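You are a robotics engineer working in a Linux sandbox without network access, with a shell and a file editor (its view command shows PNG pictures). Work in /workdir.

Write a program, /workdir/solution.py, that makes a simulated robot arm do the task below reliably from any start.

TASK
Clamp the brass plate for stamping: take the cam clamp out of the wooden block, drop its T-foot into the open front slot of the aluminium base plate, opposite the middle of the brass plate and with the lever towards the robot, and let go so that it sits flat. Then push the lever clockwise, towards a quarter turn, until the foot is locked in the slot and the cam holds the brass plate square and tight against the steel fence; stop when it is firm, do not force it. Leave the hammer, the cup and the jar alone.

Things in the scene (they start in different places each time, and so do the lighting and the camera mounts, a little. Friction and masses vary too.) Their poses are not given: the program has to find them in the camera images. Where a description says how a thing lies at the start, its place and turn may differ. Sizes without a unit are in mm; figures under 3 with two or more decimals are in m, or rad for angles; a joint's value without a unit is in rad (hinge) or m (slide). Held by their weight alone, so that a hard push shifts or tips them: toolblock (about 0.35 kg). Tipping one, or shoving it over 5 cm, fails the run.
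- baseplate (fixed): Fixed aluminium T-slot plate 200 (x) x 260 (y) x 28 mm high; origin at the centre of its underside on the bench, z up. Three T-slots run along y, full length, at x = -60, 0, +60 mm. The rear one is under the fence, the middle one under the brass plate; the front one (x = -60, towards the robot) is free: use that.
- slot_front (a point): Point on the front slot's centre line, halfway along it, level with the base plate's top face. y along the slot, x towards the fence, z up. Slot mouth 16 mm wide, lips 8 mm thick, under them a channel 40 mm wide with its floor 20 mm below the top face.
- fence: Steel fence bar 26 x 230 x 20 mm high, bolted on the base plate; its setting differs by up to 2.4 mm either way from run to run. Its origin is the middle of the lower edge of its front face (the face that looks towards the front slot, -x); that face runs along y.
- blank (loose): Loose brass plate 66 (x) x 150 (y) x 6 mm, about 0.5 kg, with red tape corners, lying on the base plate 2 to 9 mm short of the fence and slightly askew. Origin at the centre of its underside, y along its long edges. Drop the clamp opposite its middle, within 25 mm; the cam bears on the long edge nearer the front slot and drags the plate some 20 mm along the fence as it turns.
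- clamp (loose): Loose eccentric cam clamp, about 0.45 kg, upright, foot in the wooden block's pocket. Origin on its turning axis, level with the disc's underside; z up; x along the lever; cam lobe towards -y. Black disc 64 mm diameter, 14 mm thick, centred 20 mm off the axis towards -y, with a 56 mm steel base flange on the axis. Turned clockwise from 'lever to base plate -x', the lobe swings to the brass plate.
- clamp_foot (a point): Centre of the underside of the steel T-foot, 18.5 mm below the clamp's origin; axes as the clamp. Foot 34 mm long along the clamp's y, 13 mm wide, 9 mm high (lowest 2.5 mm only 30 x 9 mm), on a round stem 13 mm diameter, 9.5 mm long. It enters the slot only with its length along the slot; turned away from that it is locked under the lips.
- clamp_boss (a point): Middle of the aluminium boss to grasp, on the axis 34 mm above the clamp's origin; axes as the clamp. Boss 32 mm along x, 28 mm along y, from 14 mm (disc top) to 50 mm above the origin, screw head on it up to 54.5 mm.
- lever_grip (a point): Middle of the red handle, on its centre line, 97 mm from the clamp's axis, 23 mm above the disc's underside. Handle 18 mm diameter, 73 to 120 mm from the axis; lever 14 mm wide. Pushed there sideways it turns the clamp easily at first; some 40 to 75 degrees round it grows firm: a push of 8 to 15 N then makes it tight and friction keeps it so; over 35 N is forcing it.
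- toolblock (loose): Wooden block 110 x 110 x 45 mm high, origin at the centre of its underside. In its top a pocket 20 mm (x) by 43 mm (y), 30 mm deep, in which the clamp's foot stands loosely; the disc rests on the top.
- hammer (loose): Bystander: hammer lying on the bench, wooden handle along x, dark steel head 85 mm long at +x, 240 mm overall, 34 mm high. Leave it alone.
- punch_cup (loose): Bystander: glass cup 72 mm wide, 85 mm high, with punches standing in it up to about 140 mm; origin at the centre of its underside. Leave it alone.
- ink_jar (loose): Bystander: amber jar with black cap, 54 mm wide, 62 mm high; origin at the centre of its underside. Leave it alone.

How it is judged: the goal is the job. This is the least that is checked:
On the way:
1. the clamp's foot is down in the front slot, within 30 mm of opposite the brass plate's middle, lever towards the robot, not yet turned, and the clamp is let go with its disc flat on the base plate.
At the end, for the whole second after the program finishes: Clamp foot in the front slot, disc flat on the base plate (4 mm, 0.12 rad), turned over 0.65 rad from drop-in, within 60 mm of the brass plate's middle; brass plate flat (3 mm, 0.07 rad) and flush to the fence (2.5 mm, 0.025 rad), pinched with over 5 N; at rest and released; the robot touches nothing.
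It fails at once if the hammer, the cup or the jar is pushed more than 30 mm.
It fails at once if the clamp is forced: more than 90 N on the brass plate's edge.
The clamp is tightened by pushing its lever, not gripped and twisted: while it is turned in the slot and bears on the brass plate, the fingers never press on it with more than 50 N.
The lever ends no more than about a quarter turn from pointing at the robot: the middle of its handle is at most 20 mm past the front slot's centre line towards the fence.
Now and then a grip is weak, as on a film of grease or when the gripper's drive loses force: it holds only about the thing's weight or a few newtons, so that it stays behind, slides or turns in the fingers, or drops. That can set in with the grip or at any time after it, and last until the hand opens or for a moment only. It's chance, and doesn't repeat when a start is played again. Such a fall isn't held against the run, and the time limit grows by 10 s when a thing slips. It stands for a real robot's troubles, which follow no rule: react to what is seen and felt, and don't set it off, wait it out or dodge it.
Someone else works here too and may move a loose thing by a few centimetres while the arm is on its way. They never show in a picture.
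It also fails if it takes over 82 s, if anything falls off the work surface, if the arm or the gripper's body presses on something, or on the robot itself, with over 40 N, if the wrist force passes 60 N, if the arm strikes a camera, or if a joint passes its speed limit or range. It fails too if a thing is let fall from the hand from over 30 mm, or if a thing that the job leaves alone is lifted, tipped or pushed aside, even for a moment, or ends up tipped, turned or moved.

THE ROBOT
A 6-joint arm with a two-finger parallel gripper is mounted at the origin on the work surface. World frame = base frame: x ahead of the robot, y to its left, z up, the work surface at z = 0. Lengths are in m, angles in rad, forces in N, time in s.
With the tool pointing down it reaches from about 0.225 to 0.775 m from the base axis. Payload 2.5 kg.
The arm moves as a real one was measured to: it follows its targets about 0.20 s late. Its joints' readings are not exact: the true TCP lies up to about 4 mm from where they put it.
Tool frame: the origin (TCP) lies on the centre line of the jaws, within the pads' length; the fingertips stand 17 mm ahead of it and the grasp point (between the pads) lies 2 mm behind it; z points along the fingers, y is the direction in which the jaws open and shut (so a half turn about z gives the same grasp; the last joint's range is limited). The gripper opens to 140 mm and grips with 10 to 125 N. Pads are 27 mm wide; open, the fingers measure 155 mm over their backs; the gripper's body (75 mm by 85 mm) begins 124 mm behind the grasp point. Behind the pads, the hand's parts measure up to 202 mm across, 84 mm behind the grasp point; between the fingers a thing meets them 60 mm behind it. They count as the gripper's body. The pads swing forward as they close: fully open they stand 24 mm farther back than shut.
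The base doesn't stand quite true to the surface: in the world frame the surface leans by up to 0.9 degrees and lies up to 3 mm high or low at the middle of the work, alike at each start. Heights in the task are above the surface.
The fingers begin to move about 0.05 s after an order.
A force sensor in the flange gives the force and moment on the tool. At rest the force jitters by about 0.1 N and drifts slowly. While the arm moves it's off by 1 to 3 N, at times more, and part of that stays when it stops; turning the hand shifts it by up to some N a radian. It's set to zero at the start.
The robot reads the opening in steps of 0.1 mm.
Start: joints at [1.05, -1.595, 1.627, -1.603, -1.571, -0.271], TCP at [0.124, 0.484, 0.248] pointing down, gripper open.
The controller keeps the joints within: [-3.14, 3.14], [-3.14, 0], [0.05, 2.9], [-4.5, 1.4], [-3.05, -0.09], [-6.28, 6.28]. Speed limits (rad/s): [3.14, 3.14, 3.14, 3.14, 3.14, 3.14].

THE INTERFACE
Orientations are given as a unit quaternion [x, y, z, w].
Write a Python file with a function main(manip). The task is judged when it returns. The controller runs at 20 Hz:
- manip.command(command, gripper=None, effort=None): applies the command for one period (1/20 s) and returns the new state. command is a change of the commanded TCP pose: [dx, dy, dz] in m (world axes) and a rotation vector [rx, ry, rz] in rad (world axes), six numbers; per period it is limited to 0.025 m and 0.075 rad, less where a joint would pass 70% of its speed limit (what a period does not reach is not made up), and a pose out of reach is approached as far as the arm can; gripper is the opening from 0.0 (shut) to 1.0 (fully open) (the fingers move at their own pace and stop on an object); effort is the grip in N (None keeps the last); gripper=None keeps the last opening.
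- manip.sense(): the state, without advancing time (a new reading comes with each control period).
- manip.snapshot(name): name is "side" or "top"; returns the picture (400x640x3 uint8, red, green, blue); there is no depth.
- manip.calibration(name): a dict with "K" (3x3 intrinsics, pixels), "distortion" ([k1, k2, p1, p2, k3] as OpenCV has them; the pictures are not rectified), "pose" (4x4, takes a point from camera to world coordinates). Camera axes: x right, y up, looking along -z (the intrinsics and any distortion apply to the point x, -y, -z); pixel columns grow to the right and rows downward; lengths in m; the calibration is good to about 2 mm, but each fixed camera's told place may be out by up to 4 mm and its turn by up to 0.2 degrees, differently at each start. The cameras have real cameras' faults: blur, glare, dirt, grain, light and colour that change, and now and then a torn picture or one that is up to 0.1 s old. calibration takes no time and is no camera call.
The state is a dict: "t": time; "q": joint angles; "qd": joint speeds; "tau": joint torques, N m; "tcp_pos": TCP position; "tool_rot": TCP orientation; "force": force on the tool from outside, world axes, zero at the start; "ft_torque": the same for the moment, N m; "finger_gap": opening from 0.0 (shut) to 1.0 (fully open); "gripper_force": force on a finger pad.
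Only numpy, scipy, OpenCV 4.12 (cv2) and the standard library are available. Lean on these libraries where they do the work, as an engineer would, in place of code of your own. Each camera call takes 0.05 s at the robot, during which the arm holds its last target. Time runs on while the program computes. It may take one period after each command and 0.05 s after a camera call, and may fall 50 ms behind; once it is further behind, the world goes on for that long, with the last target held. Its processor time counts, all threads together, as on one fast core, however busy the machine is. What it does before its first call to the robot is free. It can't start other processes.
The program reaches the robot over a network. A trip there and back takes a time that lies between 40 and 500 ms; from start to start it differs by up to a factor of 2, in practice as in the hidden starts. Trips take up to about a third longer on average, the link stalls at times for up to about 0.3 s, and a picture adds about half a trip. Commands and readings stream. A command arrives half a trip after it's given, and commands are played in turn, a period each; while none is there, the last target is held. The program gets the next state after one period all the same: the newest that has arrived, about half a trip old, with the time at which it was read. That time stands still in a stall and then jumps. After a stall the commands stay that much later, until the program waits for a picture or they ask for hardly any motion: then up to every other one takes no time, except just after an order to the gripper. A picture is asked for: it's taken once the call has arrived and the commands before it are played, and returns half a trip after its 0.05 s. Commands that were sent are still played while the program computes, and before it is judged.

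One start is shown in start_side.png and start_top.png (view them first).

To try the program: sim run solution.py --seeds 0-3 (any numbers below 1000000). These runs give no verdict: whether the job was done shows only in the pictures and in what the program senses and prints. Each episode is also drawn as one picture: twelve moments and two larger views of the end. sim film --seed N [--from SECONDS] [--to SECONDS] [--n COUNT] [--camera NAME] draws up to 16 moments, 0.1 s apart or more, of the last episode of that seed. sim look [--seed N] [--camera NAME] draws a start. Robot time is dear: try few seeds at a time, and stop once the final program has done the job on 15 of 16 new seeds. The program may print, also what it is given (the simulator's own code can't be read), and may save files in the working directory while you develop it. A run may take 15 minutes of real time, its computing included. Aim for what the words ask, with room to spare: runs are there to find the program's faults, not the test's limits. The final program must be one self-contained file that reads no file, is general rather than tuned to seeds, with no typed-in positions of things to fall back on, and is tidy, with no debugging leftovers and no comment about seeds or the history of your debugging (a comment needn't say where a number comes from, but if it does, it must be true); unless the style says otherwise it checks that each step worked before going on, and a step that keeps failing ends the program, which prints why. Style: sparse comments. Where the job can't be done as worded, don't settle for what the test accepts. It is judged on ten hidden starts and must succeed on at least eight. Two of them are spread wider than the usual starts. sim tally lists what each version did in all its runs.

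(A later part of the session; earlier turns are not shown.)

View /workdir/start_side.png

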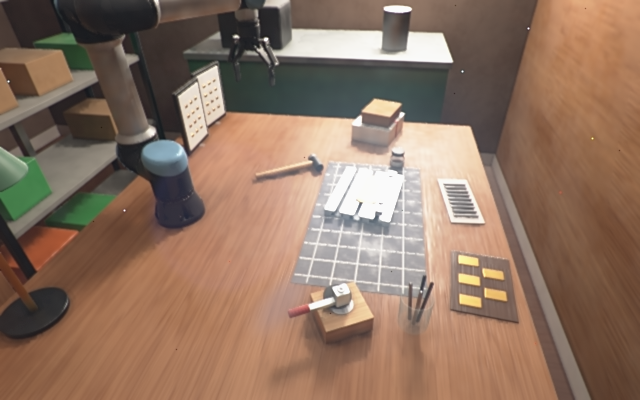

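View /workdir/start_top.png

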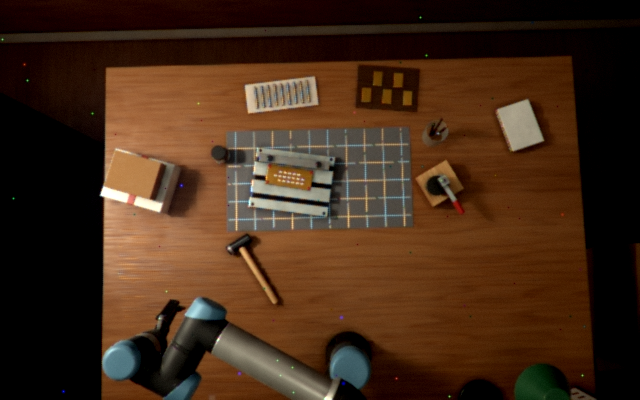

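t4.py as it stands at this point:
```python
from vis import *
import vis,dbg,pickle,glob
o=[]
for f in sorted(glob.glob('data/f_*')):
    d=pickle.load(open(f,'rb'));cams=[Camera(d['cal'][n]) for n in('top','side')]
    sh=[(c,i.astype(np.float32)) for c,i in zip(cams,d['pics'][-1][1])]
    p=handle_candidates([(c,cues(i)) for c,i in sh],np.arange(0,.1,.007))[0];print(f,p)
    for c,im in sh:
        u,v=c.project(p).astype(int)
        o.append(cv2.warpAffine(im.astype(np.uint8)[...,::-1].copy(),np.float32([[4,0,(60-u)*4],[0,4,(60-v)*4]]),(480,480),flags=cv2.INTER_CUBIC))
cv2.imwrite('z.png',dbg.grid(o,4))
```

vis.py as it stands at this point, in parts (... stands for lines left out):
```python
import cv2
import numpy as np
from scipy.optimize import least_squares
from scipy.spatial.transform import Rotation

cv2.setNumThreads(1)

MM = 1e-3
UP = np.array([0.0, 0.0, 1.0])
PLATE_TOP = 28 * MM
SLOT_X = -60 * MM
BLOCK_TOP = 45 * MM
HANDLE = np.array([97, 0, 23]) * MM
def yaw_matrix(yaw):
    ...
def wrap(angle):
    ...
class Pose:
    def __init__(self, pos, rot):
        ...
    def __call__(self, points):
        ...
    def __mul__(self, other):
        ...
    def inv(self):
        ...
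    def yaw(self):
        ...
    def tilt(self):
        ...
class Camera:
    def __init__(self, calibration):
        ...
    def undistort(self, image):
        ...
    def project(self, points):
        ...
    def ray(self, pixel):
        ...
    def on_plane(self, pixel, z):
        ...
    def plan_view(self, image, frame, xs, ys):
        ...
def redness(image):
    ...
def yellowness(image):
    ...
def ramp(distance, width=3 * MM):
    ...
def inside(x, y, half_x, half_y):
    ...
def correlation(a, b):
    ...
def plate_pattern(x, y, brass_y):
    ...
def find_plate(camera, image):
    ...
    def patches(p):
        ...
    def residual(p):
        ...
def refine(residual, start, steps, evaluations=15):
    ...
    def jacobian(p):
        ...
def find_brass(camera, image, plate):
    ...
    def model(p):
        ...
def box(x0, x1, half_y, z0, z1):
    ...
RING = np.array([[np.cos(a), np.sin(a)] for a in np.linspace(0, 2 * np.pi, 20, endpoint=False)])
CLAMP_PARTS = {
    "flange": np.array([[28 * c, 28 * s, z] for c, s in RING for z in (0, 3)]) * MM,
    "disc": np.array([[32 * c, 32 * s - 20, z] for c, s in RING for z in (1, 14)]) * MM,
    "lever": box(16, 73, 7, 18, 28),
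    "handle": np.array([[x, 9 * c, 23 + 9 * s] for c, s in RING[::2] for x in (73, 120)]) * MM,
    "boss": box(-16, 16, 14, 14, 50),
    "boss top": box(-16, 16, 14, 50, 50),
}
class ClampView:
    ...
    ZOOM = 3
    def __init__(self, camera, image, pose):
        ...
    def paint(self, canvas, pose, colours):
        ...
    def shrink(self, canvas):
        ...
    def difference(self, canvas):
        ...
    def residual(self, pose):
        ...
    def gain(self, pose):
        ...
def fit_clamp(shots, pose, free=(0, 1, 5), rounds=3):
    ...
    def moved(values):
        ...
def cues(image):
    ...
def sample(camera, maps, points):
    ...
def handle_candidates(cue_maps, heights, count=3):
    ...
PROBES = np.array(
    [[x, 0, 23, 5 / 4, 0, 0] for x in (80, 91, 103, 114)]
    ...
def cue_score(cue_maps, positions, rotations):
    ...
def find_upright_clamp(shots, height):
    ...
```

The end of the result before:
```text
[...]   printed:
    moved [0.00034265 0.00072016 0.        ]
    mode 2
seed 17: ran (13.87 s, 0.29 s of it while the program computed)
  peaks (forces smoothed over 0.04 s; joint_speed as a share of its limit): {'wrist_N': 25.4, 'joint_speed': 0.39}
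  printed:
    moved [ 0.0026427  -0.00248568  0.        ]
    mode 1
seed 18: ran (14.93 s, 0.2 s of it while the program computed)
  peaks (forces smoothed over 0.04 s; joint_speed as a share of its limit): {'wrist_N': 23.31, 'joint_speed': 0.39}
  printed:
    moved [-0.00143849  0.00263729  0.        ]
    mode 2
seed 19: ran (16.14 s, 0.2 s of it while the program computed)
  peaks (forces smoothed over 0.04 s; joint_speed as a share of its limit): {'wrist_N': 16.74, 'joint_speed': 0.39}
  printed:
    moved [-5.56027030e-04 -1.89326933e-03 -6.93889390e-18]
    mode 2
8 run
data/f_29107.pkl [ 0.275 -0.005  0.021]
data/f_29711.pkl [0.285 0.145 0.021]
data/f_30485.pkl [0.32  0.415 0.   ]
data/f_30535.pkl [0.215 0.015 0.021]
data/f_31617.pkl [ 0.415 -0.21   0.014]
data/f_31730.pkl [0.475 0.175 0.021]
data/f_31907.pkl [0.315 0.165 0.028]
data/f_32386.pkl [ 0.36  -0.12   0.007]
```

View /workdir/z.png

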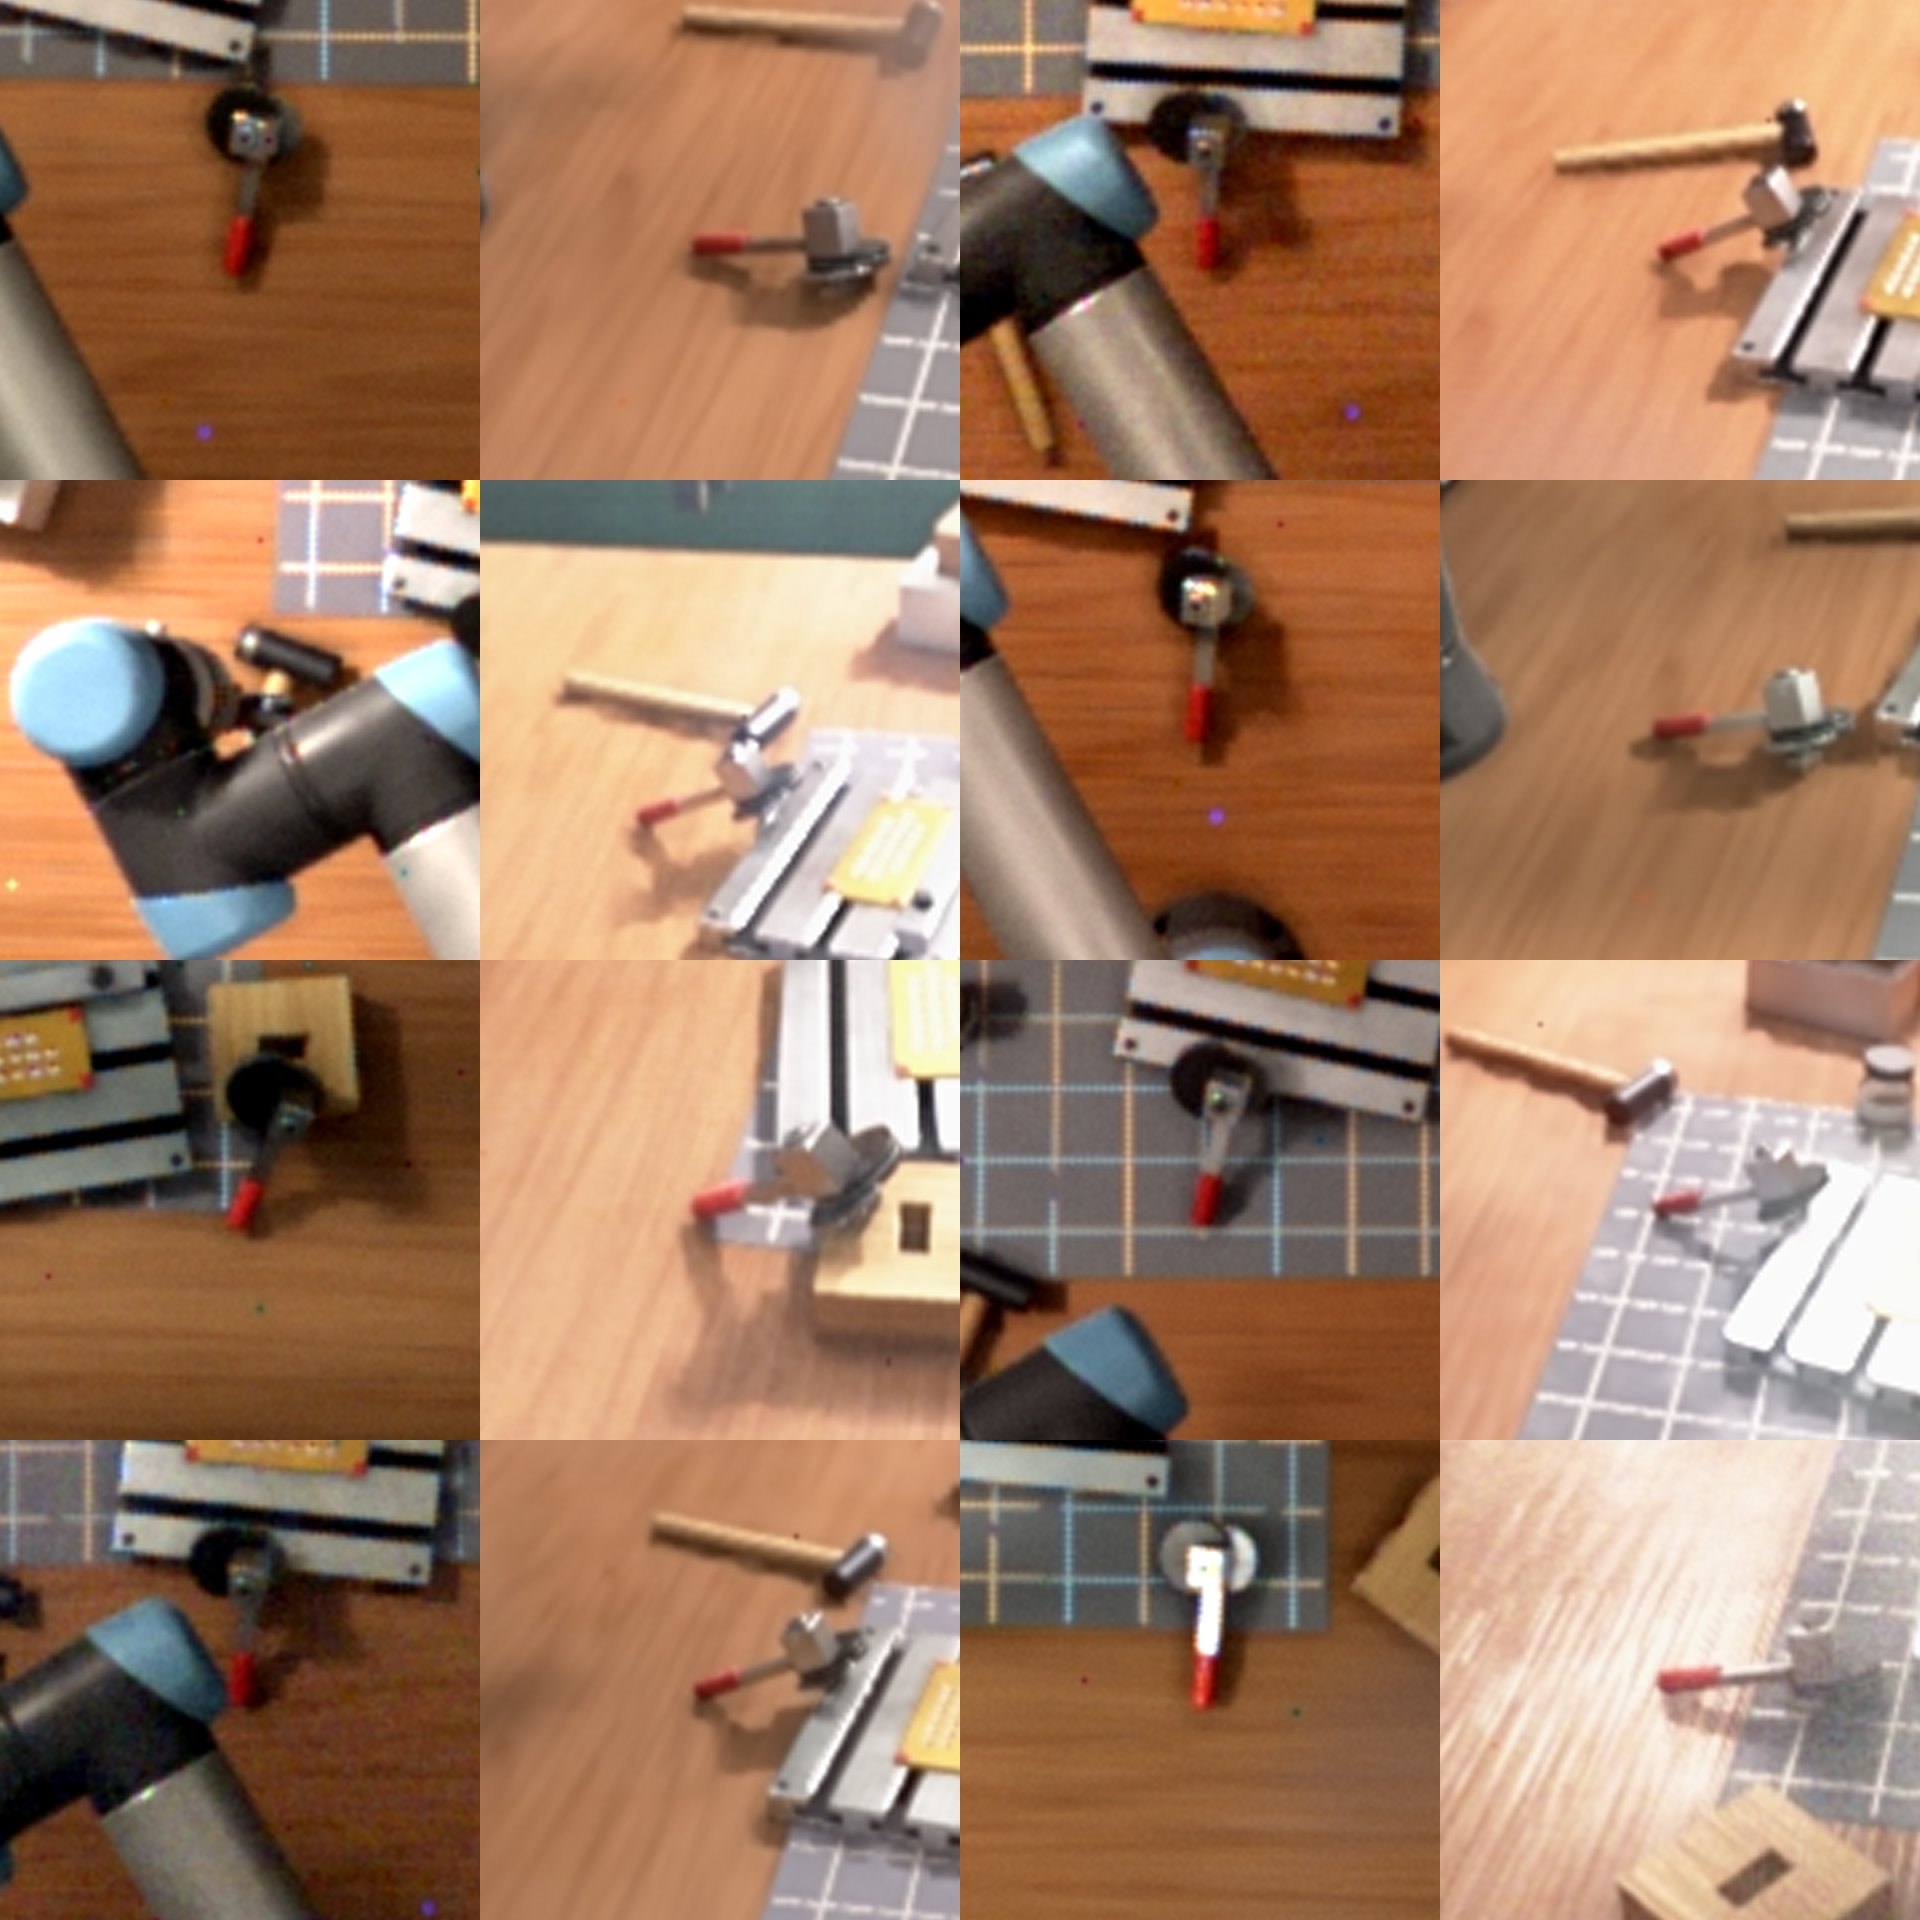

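```bash
cd /workdir; python3 - <<'E'
s=open('vis.py').read()
s=s[:s.index('PROBES = ')]
s+='''# Points on and beside the clamp (mm) with the weights of the three cues there.
PROBES = np.array(
    [[x, 0, 23, 5 / 4, 0, 0] for x in (80, 91, 103, 114)]
    + [[x, y, z, -2 / 6, 0, 0] for x, y, z in ((58, 0, 23), (135, 0, 23), (85, 20, 23), (85, -20, 23),
                                               (110, 20, 23), (110, -20, 23))]
    + [[x, y, 14, 0, 1.5 / 5, 0.5 / 5] for x, y in ((0, -42), (-16, -36), (16, -36), (0, -30), (-23, -24))]
    + [[x, 0, z, 0, -0.3 / 4, 1 / 4] for x, z in ((35, 24), (50, 24), (65, 24), (0, 42))])


def best_pose(cue_maps, handles, rotations):
    """The best scoring pairing of a handle position and a rotation."""
    points = handles[:, None, None] + ((PROBES[:, :3] * MM - HANDLE) @ rotations.transpose(0, 2, 1))[None]
    scores = np.mean([(sample(camera, maps, points) * PROBES[:, 3:]).sum((2, 3)) for camera, maps in cue_maps], 0)
    i, j = np.unravel_index(scores.argmax(), scores.shape)
    return Pose(handles[i] - rotations[j] @ HANDLE, rotations[j]), float(scores[i, j])


def lattice(*axes):
    return np.stack(np.meshgrid(*axes, indexing="ij"), -1).reshape(-1, len(axes)).astype(float)


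def turns(yaws, pitches):
    return Rotation.from_euler("ZY", lattice(yaws, pitches), degrees=True).as_matrix()


def search_upright(shots, height):
    cue_maps = [(camera, cues(image)) for camera, image in shots]
    nudges = lattice([-5, 0, 5], [-5, 0, 5], [0]) * MM
    handles = np.vstack([p + nudges for p in handle_candidates(cue_maps, [height + HANDLE[2]])])
    return best_pose(cue_maps, handles, turns(np.arange(0, 360, 4), [0]))


def search_anyhow(shots):
    cue_maps = [(camera, cues(image)) for camera, image in shots]
    nudges = lattice([-4, 4], [-4, 4], [-4, 4]) * MM
    handles = np.vstack([p + nudges for p in handle_candidates(cue_maps, np.arange(8, 100, 7) * MM)])
    pose, _ = best_pose(cue_maps, handles, turns(np.arange(0, 360, 8), np.arange(0, 61, 10)))
    nudges = lattice([-3, 0, 3], [-3, 0, 3], [-4, 0, 4]) * MM
    return best_pose(cue_maps, pose(HANDLE) + nudges, pose.rot @ turns(np.arange(-8, 9, 2), np.arange(-12, 13, 3)))
'''
open('vis.py','w').write(s)
E
cat > t4.py <<'E'
from vis import *
import vis,dbg,pickle,glob,time
np.set_printoptions(precision=1,suppress=True,linewidth=200)
o=[]
E=lambda P:(P.pos*1e3,Rotation.from_matrix(P.rot).as_euler('ZYX',degrees=True),'tip',round(P([.12,0,.014])[2]*1e3,1),'foot',round(P([.0045,0,-.0185])[2]*1e3,1))
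for f in sorted(glob.glob('data/f_*')):
    d=pickle.load(open(f,'rb'));cams=[Camera(d['cal'][n]) for n in('top','side')]
    sh=[(c,i.astype(np.float32)) for c,i in zip(cams,d['pics'][0][1])]
    C,s=search_upright(sh,BLOCK_TOP); Q=[fit_clamp([x],C) for x in sh]; mid=(Q[0].pos+Q[1].pos)/2
    for c,q in zip(cams,Q): c.shift=c.project(q.pos)-c.project(mid)
    print(f,round(s,2),Q[0].pos*1e3-Q[1].pos*1e3)
    sh=[(c,i.astype(np.float32)) for c,i in zip(cams,d['pics'][-1][1])]
    t=time.process_time();P,s=search_anyhow(sh);t1=time.process_time()-t
    print('  ',*E(P),round(s,2),round(t1,2))
    t=time.process_time();P=fit_clamp(sh,P,range(6));t1=time.process_time()-t
    print('  ',*E(P),round(t1,2))
    o+=[dbg.overlay(vis,*x,P,80,6) for x in sh]
cv2.imwrite('z.png',dbg.grid(o,4))
E
export OPENBLAS_NUM_THREADS=1; python3 t4.py
```

View /workdir/z.png

```text
data/f_29107.pkl 3.77 [-0.4  2.7  0. ]
   [366.2 -24.7   0.1] [166.   3.   0.] tip 7.8 foot -18.6 2.81 0.3
   [368.7 -27.5   3.5] [167.6   8.6  11.7] tip -0.9 foot -15.0 0.19
data/f_29711.pkl 3.37 [-2.  -3.7  0. ]
   [385.7 140.6  23.1] [-179.9   14.     1.4] tip 7.7 foot 4.0 2.77 0.15
   [384.9 138.6  21. ] [176.5  15.9  -1.2] tip 1.6 foot 2.0 0.15
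data/f_30485.pkl 3.71 [ 2.2 -3.9  0. ]
   [547.2 312.7 170.6] [136.  53.   0.] tip 83.2 foot 155.9 2.2 0.14
   [538.1 312.7 172.1] [133.9  51.5   1.7] tip 86.9 foot 157.0 0.15
data/f_30535.pkl 3.74 [ 2.8  1.8 -0. ]
   [315.1   2.5  -1. ] [172.   0.   0.] tip 13.0 foot -19.5 2.95 0.12
   [314.4  -1.2  -1.9] [171.2   4.6  14.9] tip 2.0 foot -20.1 0.17
data/f_31617.pkl 3.74 [-1.8  3.9 -0. ]
   [ 500.4 -242.5   60.4] [160.  36.   0.] tip 1.2 foot 42.8 3.47 0.13
   [ 501.1 -243.4   58. ] [157.9  37.5  -8.4] tip -4.1 foot 40.7 0.17
data/f_31730.pkl 3.31 [1.7 3.  0. ]
   [570.1 153.6  38.7] [168.  23.   0.] tip 4.7 foot 19.9 3.39 0.12
   [569.  145.5  44. ] [164.1  28.   -0.7] tip 0.1 foot 25.6 0.16
data/f_31907.pkl 3.7 [ 6.  -0.9 -0. ]
   [415.4 152.6  50.8] [172.4  25.9   1.5] tip 10.8 foot 32.2 3.03 0.12
   [411.9 154.5  48.3] [170.5  30.2  -0. ] tip 0.1 foot 30.0 0.16
data/f_32386.pkl 3.52 [-3.9  3.5  0. ]
   [ 454.  -120.9  -27.7] [-178.  -12.    0.] tip 11.0 foot -44.8 3.45 0.13
   [ 454.8 -124.3  -24.8] [-179.7   -9.2    1.4] tip 8.3 foot -42.3 0.1
```

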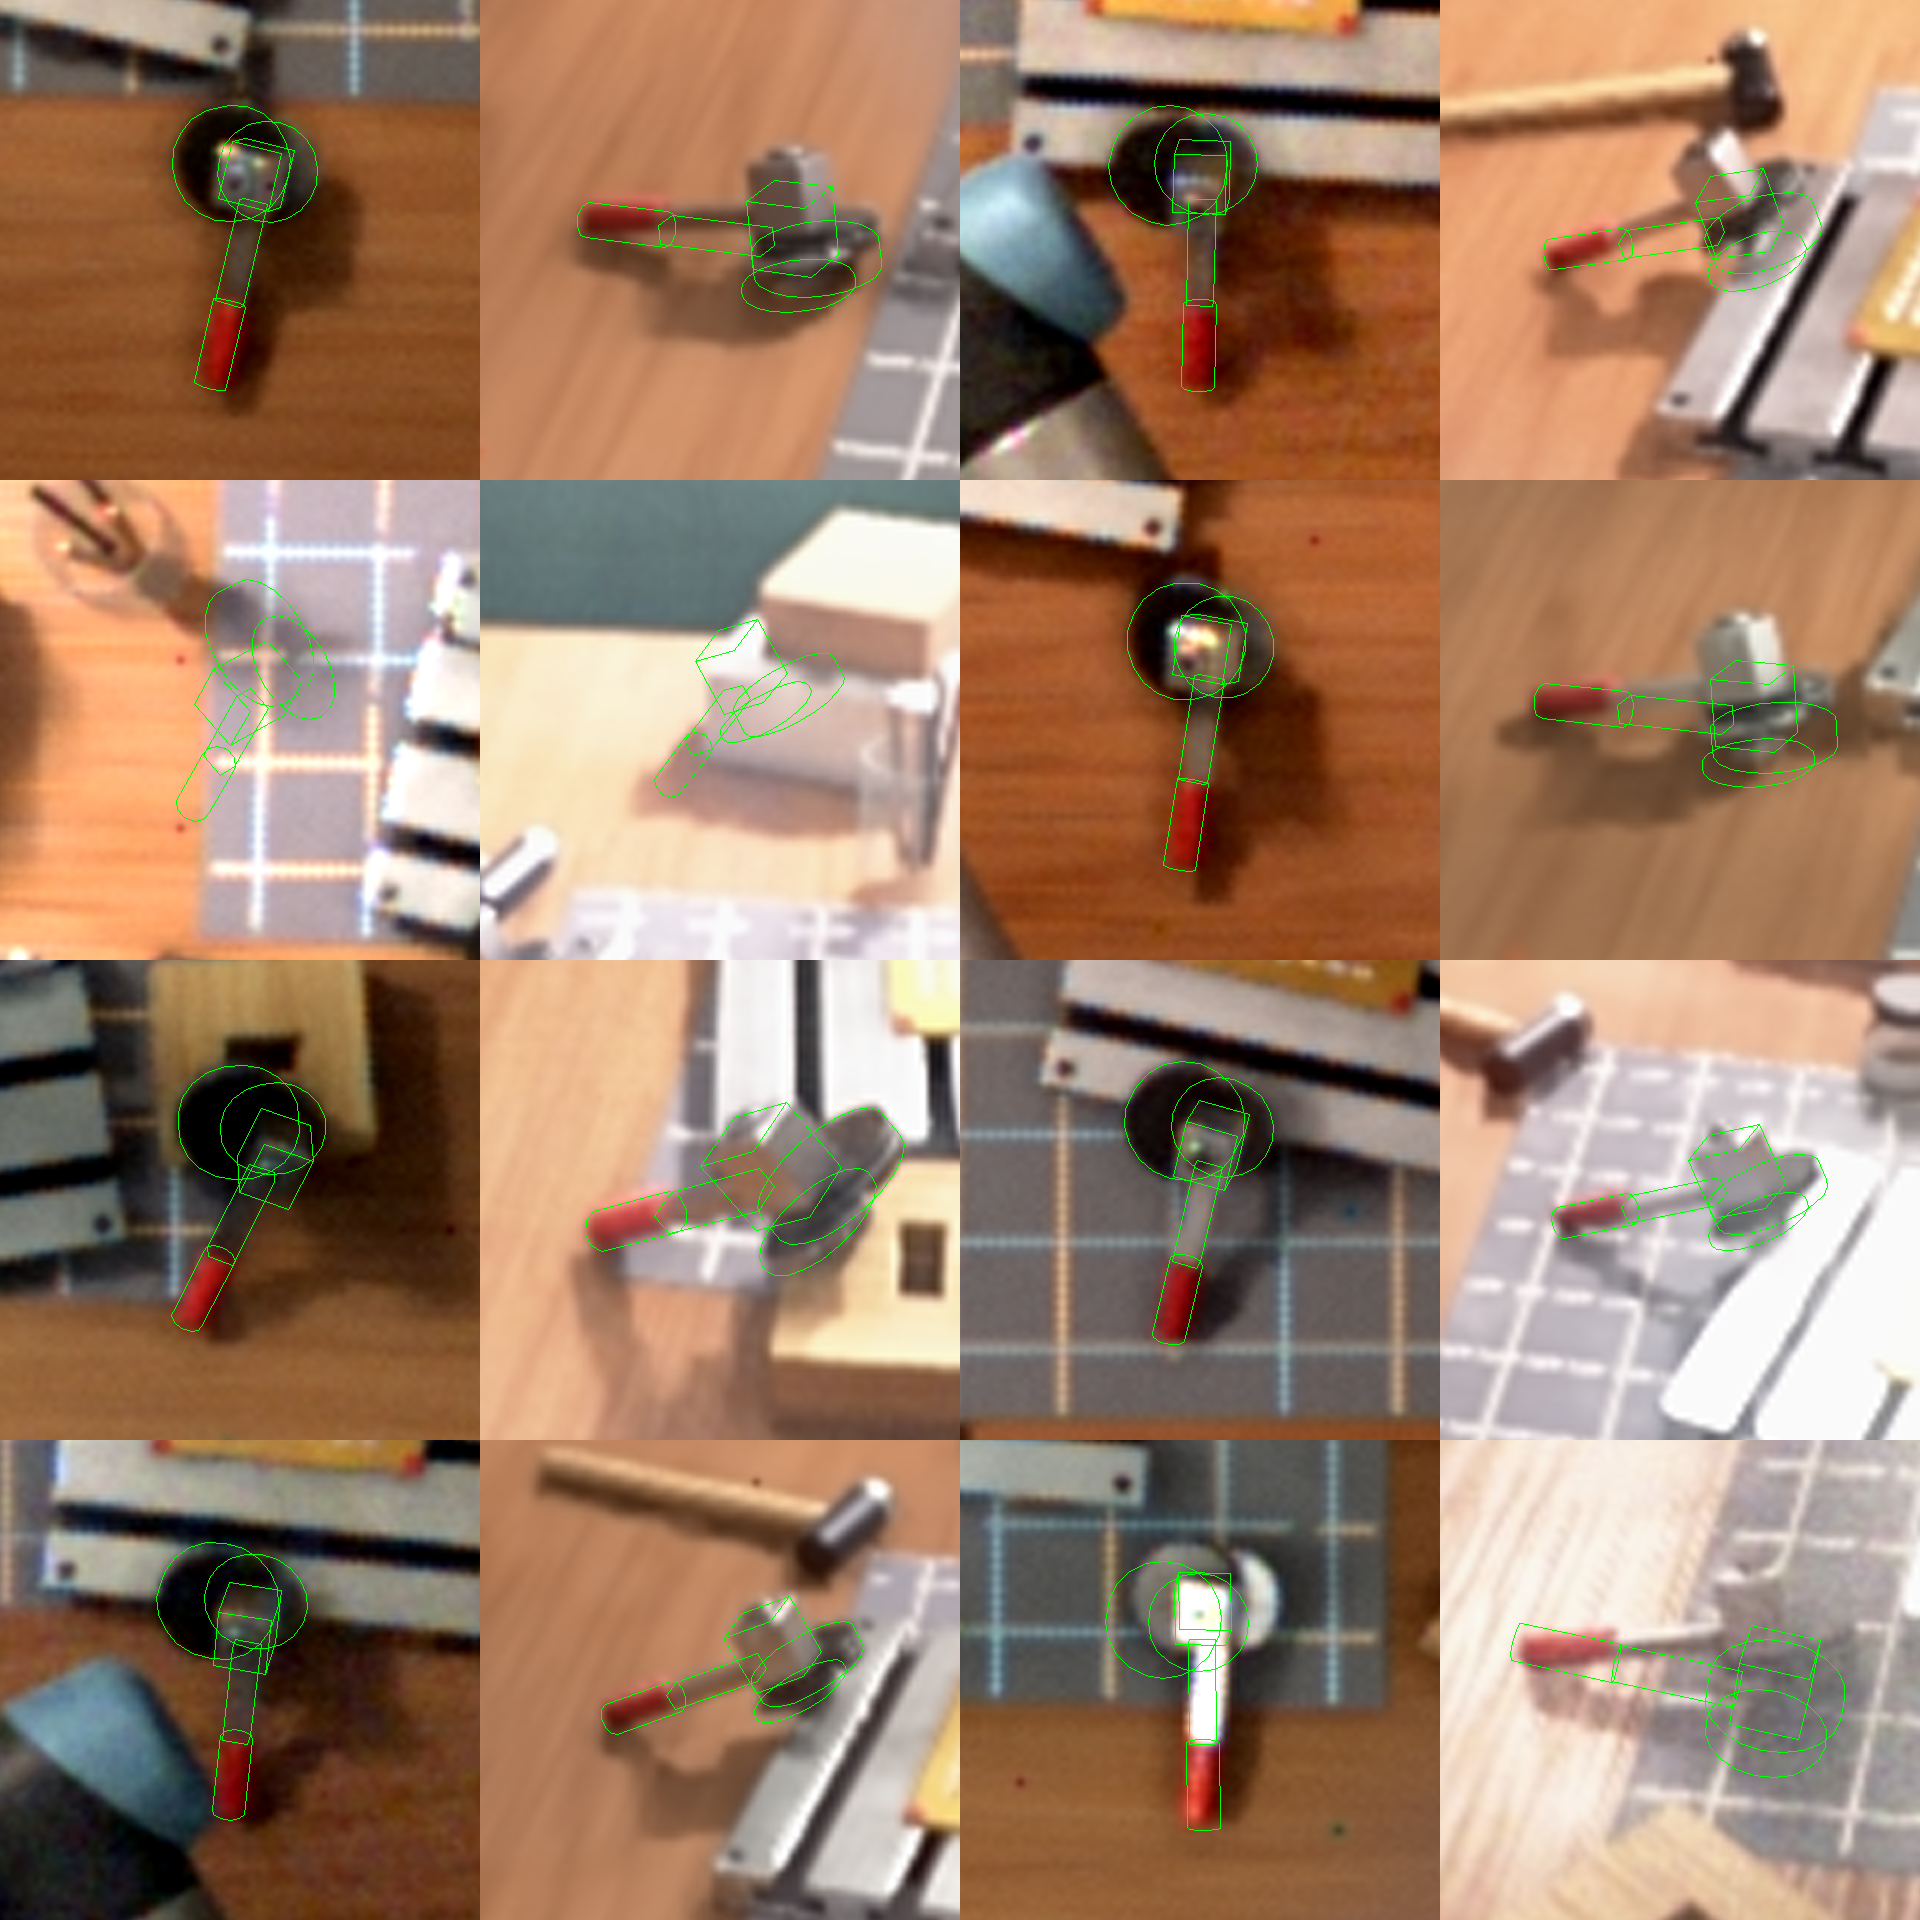

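```bash
cd /workdir; python3 - <<'E'
s=open('vis.py').read()
a=s.index('RING = '); b=s.index('def cues')
new='''RING = np.array([[np.cos(a), np.sin(a)] for a in np.linspace(0, 2 * np.pi, 16, endpoint=False)])
CLAMP_PARTS = {
    "flange": np.array([[28 * c, 28 * s, z] for c, s in RING for z in (0, 2)]) * MM,
    "disc": np.array([[32 * c, 32 * s - 20, z] for c, s in RING for z in (1, 14)]) * MM,
    "lever": box(16, 73, 7, 18, 28),
    "handle": np.array([[x, 9 * c, 23 + 9 * s] for c, s in RING[::2] for x in (73, 120)]) * MM,
    "boss": box(-16, 16, 14, 14, 50),
    "boss top": box(-16, 16, 14, 50, 50),
}
CLAMP_POINTS = np.vstack(list(CLAMP_PARTS.values()))
PART_ROWS = dict(zip(CLAMP_PARTS, np.split(np.arange(len(CLAMP_POINTS)),
                                           np.cumsum([len(p) for p in CLAMP_PARTS.values()]))))
RESTING_POINTS = np.array([[0, 15, -18.5], [0, -15, -18.5], [120, 0, 14], [0, -52, 1]]) * MM


def edge_field(image):
    """Edge direction as a doubled angle, so that an edge's sign drops out; length saturates with contrast."""
    image = np.log(cv2.GaussianBlur(image, (0, 0), 0.6) + 30)
    image = 2 * image - image.mean(2, keepdims=True)
    gx, gy = cv2.Sobel(image, -1, 1, 0, scale=1 / 8), cv2.Sobel(image, -1, 0, 1, scale=1 / 8)
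    field = np.dstack([(gx * gx - gy * gy).mean(2), (2 * gx * gy).mean(2)])
    size = np.sqrt(np.linalg.norm(field, axis=2, keepdims=True)) + 1e-6
    return field / (size * (size + 0.1))


def outline_match(camera, edges, pose):
    """Length (m) of the clamp's visible outline that lies along edges in the picture."""
    eye = pose.inv()(camera.pose.pos)
    order = ["boss", "lever", "handle"] if eye[0] < 0 else ["handle", "lever", "boss"]
    order = ["boss top"] + order + ["disc", "flange"] if eye[2] > 0 else ["flange", "disc"] + order
    pixels = camera.project(pose(CLAMP_POINTS)).astype(np.float32)
    points, weights, nearer = [], [], []
    for name in order:
        hull = cv2.convexHull(pixels[PART_ROWS[name]])[:, 0]
        side = np.concatenate([hull[1:], hull[:1]]) - hull
        length = np.hypot(side[:, 0], side[:, 1]) + 1e-6
        normal = side[:, ::-1] * [1, -1] / length[:, None]
        ends = np.cumsum(length)
        along = (np.arange(40) + 0.5) * ends[-1] / 40
        k = np.searchsorted(ends, along)
        at = hull[k] + side[k] * (1 - (ends[k] - along) / length[k])[:, None]
        weight = np.column_stack([normal[k, 0] ** 2 - normal[k, 1] ** 2, 2 * normal[k, 0] * normal[k, 1]])
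        for normals, offsets in nearer:
            weight *= np.clip((at @ normals.T - offsets).max(1), 0, 1)[:, None]
        nearer.append((normal, (hull * normal).sum(1)))
        points.append(at)
        weights.append(weight * ends[-1] / 40)
    seen = cv2.remap(edges, np.float32(points), None, cv2.INTER_LINEAR)
    return float((seen * weights).sum()) * np.linalg.norm(eye) / camera.K[0, 0]


'''
s=s[:a]+new+s[b:]
s=s.replace('import least_squares','import least_squares, minimize')
s=s[:s.index('def search_anyhow')]+'''
def fit_clamp(views, pose, free):
    """Refine a clamp pose; free picks among moves along and turns about x, y, z. Returns pose and match."""
    pivot = np.array([40, 0, 23]) * MM
    steps = np.array([3 * MM] * 3 + [0.1, 0.05, 0.05])

    def moved(values):
        change = np.zeros(6)
        change[free] = values * steps[free]
        rot = pose.rot @ Rotation.from_rotvec(change[3:]).as_matrix()
        return Pose(pose(pivot) + change[:3] - rot @ pivot, rot)

    n = len(free)
    fit = minimize(lambda v: -clamp_match(views, moved(v)), np.zeros(n), method="Nelder-Mead", options=dict(
        initial_simplex=np.vstack([np.zeros(n), np.eye(n)]), xatol=0.1, fatol=1e-3, maxfev=25 * n))
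    return moved(fit.x), -fit.fun


def clamp_match(views, pose):
    sunk = max(0, -5 * MM - pose(RESTING_POINTS)[:, 2].min())
    return np.mean([outline_match(camera, edges, pose) for camera, edges in views]) - 5 * sunk


def search_anyhow(shots):
    cue_maps = [(camera, cues(image)) for camera, image in shots]
    views = [(camera, edge_field(image)) for camera, image in shots]
    nudges = lattice([-3, 0, 3], [-3, 0, 3], [-4, 0, 4]) * MM
    handles = np.vstack([p + nudges for p in handle_candidates(cue_maps, np.arange(8, 100, 7) * MM)])
    rough, s = best_pose(cue_maps, handles[::2], turns(np.arange(0, 360, 6), [0, 15, 30]))
    rotations = Rotation.from_euler("ZYX", lattice(np.degrees(rough.yaw) + np.array([-5, 0, 5]), np.arange(0, 50, 5),
                                                   [-24, -12, 0, 12, 24]), degrees=True).as_matrix()
    poses = [Pose(rough(HANDLE) - rot @ HANDLE, rot) for rot in rotations]
    poses.sort(key=lambda pose: -clamp_match(views, pose))
    fits=[fit_clamp(views, pose, [0, 1, 2, 3, 4, 5]) for pose in poses[:3]]
    return fits,s
'''
open('vis.py','w').write(s)
E
cat > t4.py <<'E'
from vis import *
import vis,dbg,pickle,glob,time
np.set_printoptions(precision=1,suppress=True,linewidth=200)
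o=[]
E=lambda P:(P.pos*1e3,Rotation.from_matrix(P.rot).as_euler('ZYX',degrees=True),P(RESTING_POINTS)[:,2]*1e3)
for f in sorted(glob.glob('data/f_*')):
    d=pickle.load(open(f,'rb'));cams=[Camera(d['cal'][n]) for n in('top','side')]
    sh=[(c,i.astype(np.float32)) for c,i in zip(cams,d['pics'][0][1])]
    C,s=search_upright(sh,BLOCK_TOP); Q=[fit_clamp([(c,edge_field(i))],C,[0,1,5]) for c,i in sh]; print(f,[(round(q[1],2),round(np.degrees(q[0].yaw),1)) for q in Q]);Q=[q[0] for q in Q]; mid=(Q[0].pos+Q[1].pos)/2
    for c,q in zip(cams,Q): c.shift=c.project(q.pos)-c.project(mid)
    print(round(s,2),Q[0].pos*1e3-Q[1].pos*1e3)
    sh=[(c,i.astype(np.float32)) for c,i in zip(cams,d['pics'][-1][1])]
    t=time.process_time();F,s=search_anyhow(sh);t1=time.process_time()-t
    for P,m in F:print('  ',*E(P),round(m,3),round(s,2),round(t1,2))
    P=max(F,key=lambda x:x[1])[0]
    o+=[dbg.overlay(vis,*x,P,80,6) for x in sh]
cv2.imwrite('z.png',dbg.grid(o,4))
E
export OPENBLAS_NUM_THREADS=1; python3 t4.py
```

View /workdir/z.png

```text
data/f_29107.pkl [(np.float64(0.35), np.float64(153.2)), (np.float64(0.3), np.float64(152.2))]
3.77 [-0.3  2.7 -0. ]
   [369.3 -28.5  22. ] [170.8  14.5  21.9] [10.8 -0.   4.5  4.2] 0.254 2.79 1.15
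   [369.6 -28.3  22.3] [170.9  14.7  21.8] [11.   0.3  4.3  4.5] 0.254 2.79 1.15
   [369.2 -28.3  21.3] [170.8  14.2  21.2] [ 9.9 -0.7  4.6  4. ] 0.254 2.79 1.15
data/f_29711.pkl [(np.float64(0.32), np.float64(-171.9)), (np.float64(0.28), np.float64(-170.8))]
3.37 [-1.1 -1.7  0. ]
   [381.6 134.   48.4] [176.4  30.5   4.6] [33.6 31.5 -0.5 45.7] 0.234 2.76 0.74
   [382.1 133.2  48.8] [176.   30.2   5. ] [34.  31.7  0.4 45.7] 0.234 2.76 0.74
   [380.9 134.7  47.9] [176.5  30.4   3.7] [32.8 31.1 -0.8 45.9] 0.233 2.76 0.74
data/f_30485.pkl [(np.float64(0.34), np.float64(-159.4)), (np.float64(0.26), np.float64(-158.9))]
3.71 [ 2.1 -4.   0. ]
   [225.3 369.7  31.8] [ 14.2  17.3 -27.5] [ 9.5 22.7  7.9 55.5] 0.085 2.15 1.03
   [233.9 379.6  26.3] [ 10.   15.1 -23.1] [ 4.2 15.6  7.5 46.9] 0.076 2.15 1.03
   [234.9 380.1  24.4] [  9.9  14.9 -23.1] [ 2.3 13.6  5.9 45. ] 0.074 2.15 1.03
data/f_30535.pkl [(np.float64(0.32), np.float64(168.6)), (np.float64(0.37), np.float64(168.1))]
3.74 [4.5 2.3 0. ]
   [317.8  -1.3  26.9] [174.8  16.6  20.6] [15.4  5.3  5.1 10.3] 0.255 2.93 0.68
   [317.8  -2.5  29.8] [175.8  17.5  26.1] [20.3  7.7  5.8  8.9] 0.248 2.93 0.68
   [317.8  -1.6  26.8] [174.7  16.6  20.5] [15.2  5.1  5.1 10.2] 0.255 2.93 0.68
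data/f_31617.pkl [(np.float64(0.33), np.float64(-177.0)), (np.float64(0.26), np.float64(-176.3))]
3.74 [-0.7  4.8  0. ]
   [ 501.6 -245.5   64.3] [160.2  38.8  -1.2] [49.6 50.1 -0.1 65.9] 0.199 3.42 0.76
   [ 502.6 -244.    61.2] [160.5  36.6  -4.6] [45.5 47.4  0.9 65.4] 0.2 3.42 0.76
   [ 501.3 -245.6   64.4] [160.   38.9  -0.9] [49.8 50.2  0.  65.8] 0.199 3.42 0.76
data/f_31730.pkl [(np.float64(0.33), np.float64(-169.2)), (np.float64(0.29), np.float64(-168.0))]
3.31 [ 2.6  3.3 -0. ]
   [568.8 144.3  50.1] [164.6  30.1   0.3] [34.2 34.   2.  50.7] 0.201 3.34 0.98
   [569.  145.1  49.6] [165.   29.6  -0.3] [33.5 33.6  2.5 50.7] 0.201 3.34 0.98
   [568.7 144.2  50.5] [164.6  30.4   0.6] [34.7 34.4  1.9 50.9] 0.201 3.34 0.98
data/f_31907.pkl [(np.float64(0.32), np.float64(154.5)), (np.float64(0.26), np.float64(154.5))]
3.7 [ 7.  -1.8  0. ]
   [413.4 154.1  49.3] [172.6  29.1   2.5] [33.7 32.6  3.1 48.2] 0.205 2.97 1.36
   [413.5 154.3  49.6] [172.7  29.3   2.3] [34.  33.   3.  48.7] 0.205 2.97 1.36
   [413.7 154.   50. ] [173.1  29.    2.1] [34.3 33.3  4.  49.2] 0.204 2.97 1.36
data/f_32386.pkl [(np.float64(0.32), np.float64(143.9)), (np.float64(0.21), np.float64(143.8))]
3.52 [-2.8  4.6  0. ]
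   [ 462.7 -139.    18.2] [175.9  14.9  26.6] [ 8.7 -4.3 -0.5 -3.4] 0.22 3.41 1.18
   [ 463.9 -138.2   20.2] [176.7  15.7  24.2] [ 9.9 -2.   0.   0.5] 0.216 3.41 1.18
   [ 464.8 -136.5   36.3] [178.3  22.6  25.4] [26.8 14.9  1.8 16.5] 0.21 3.41 1.18
```

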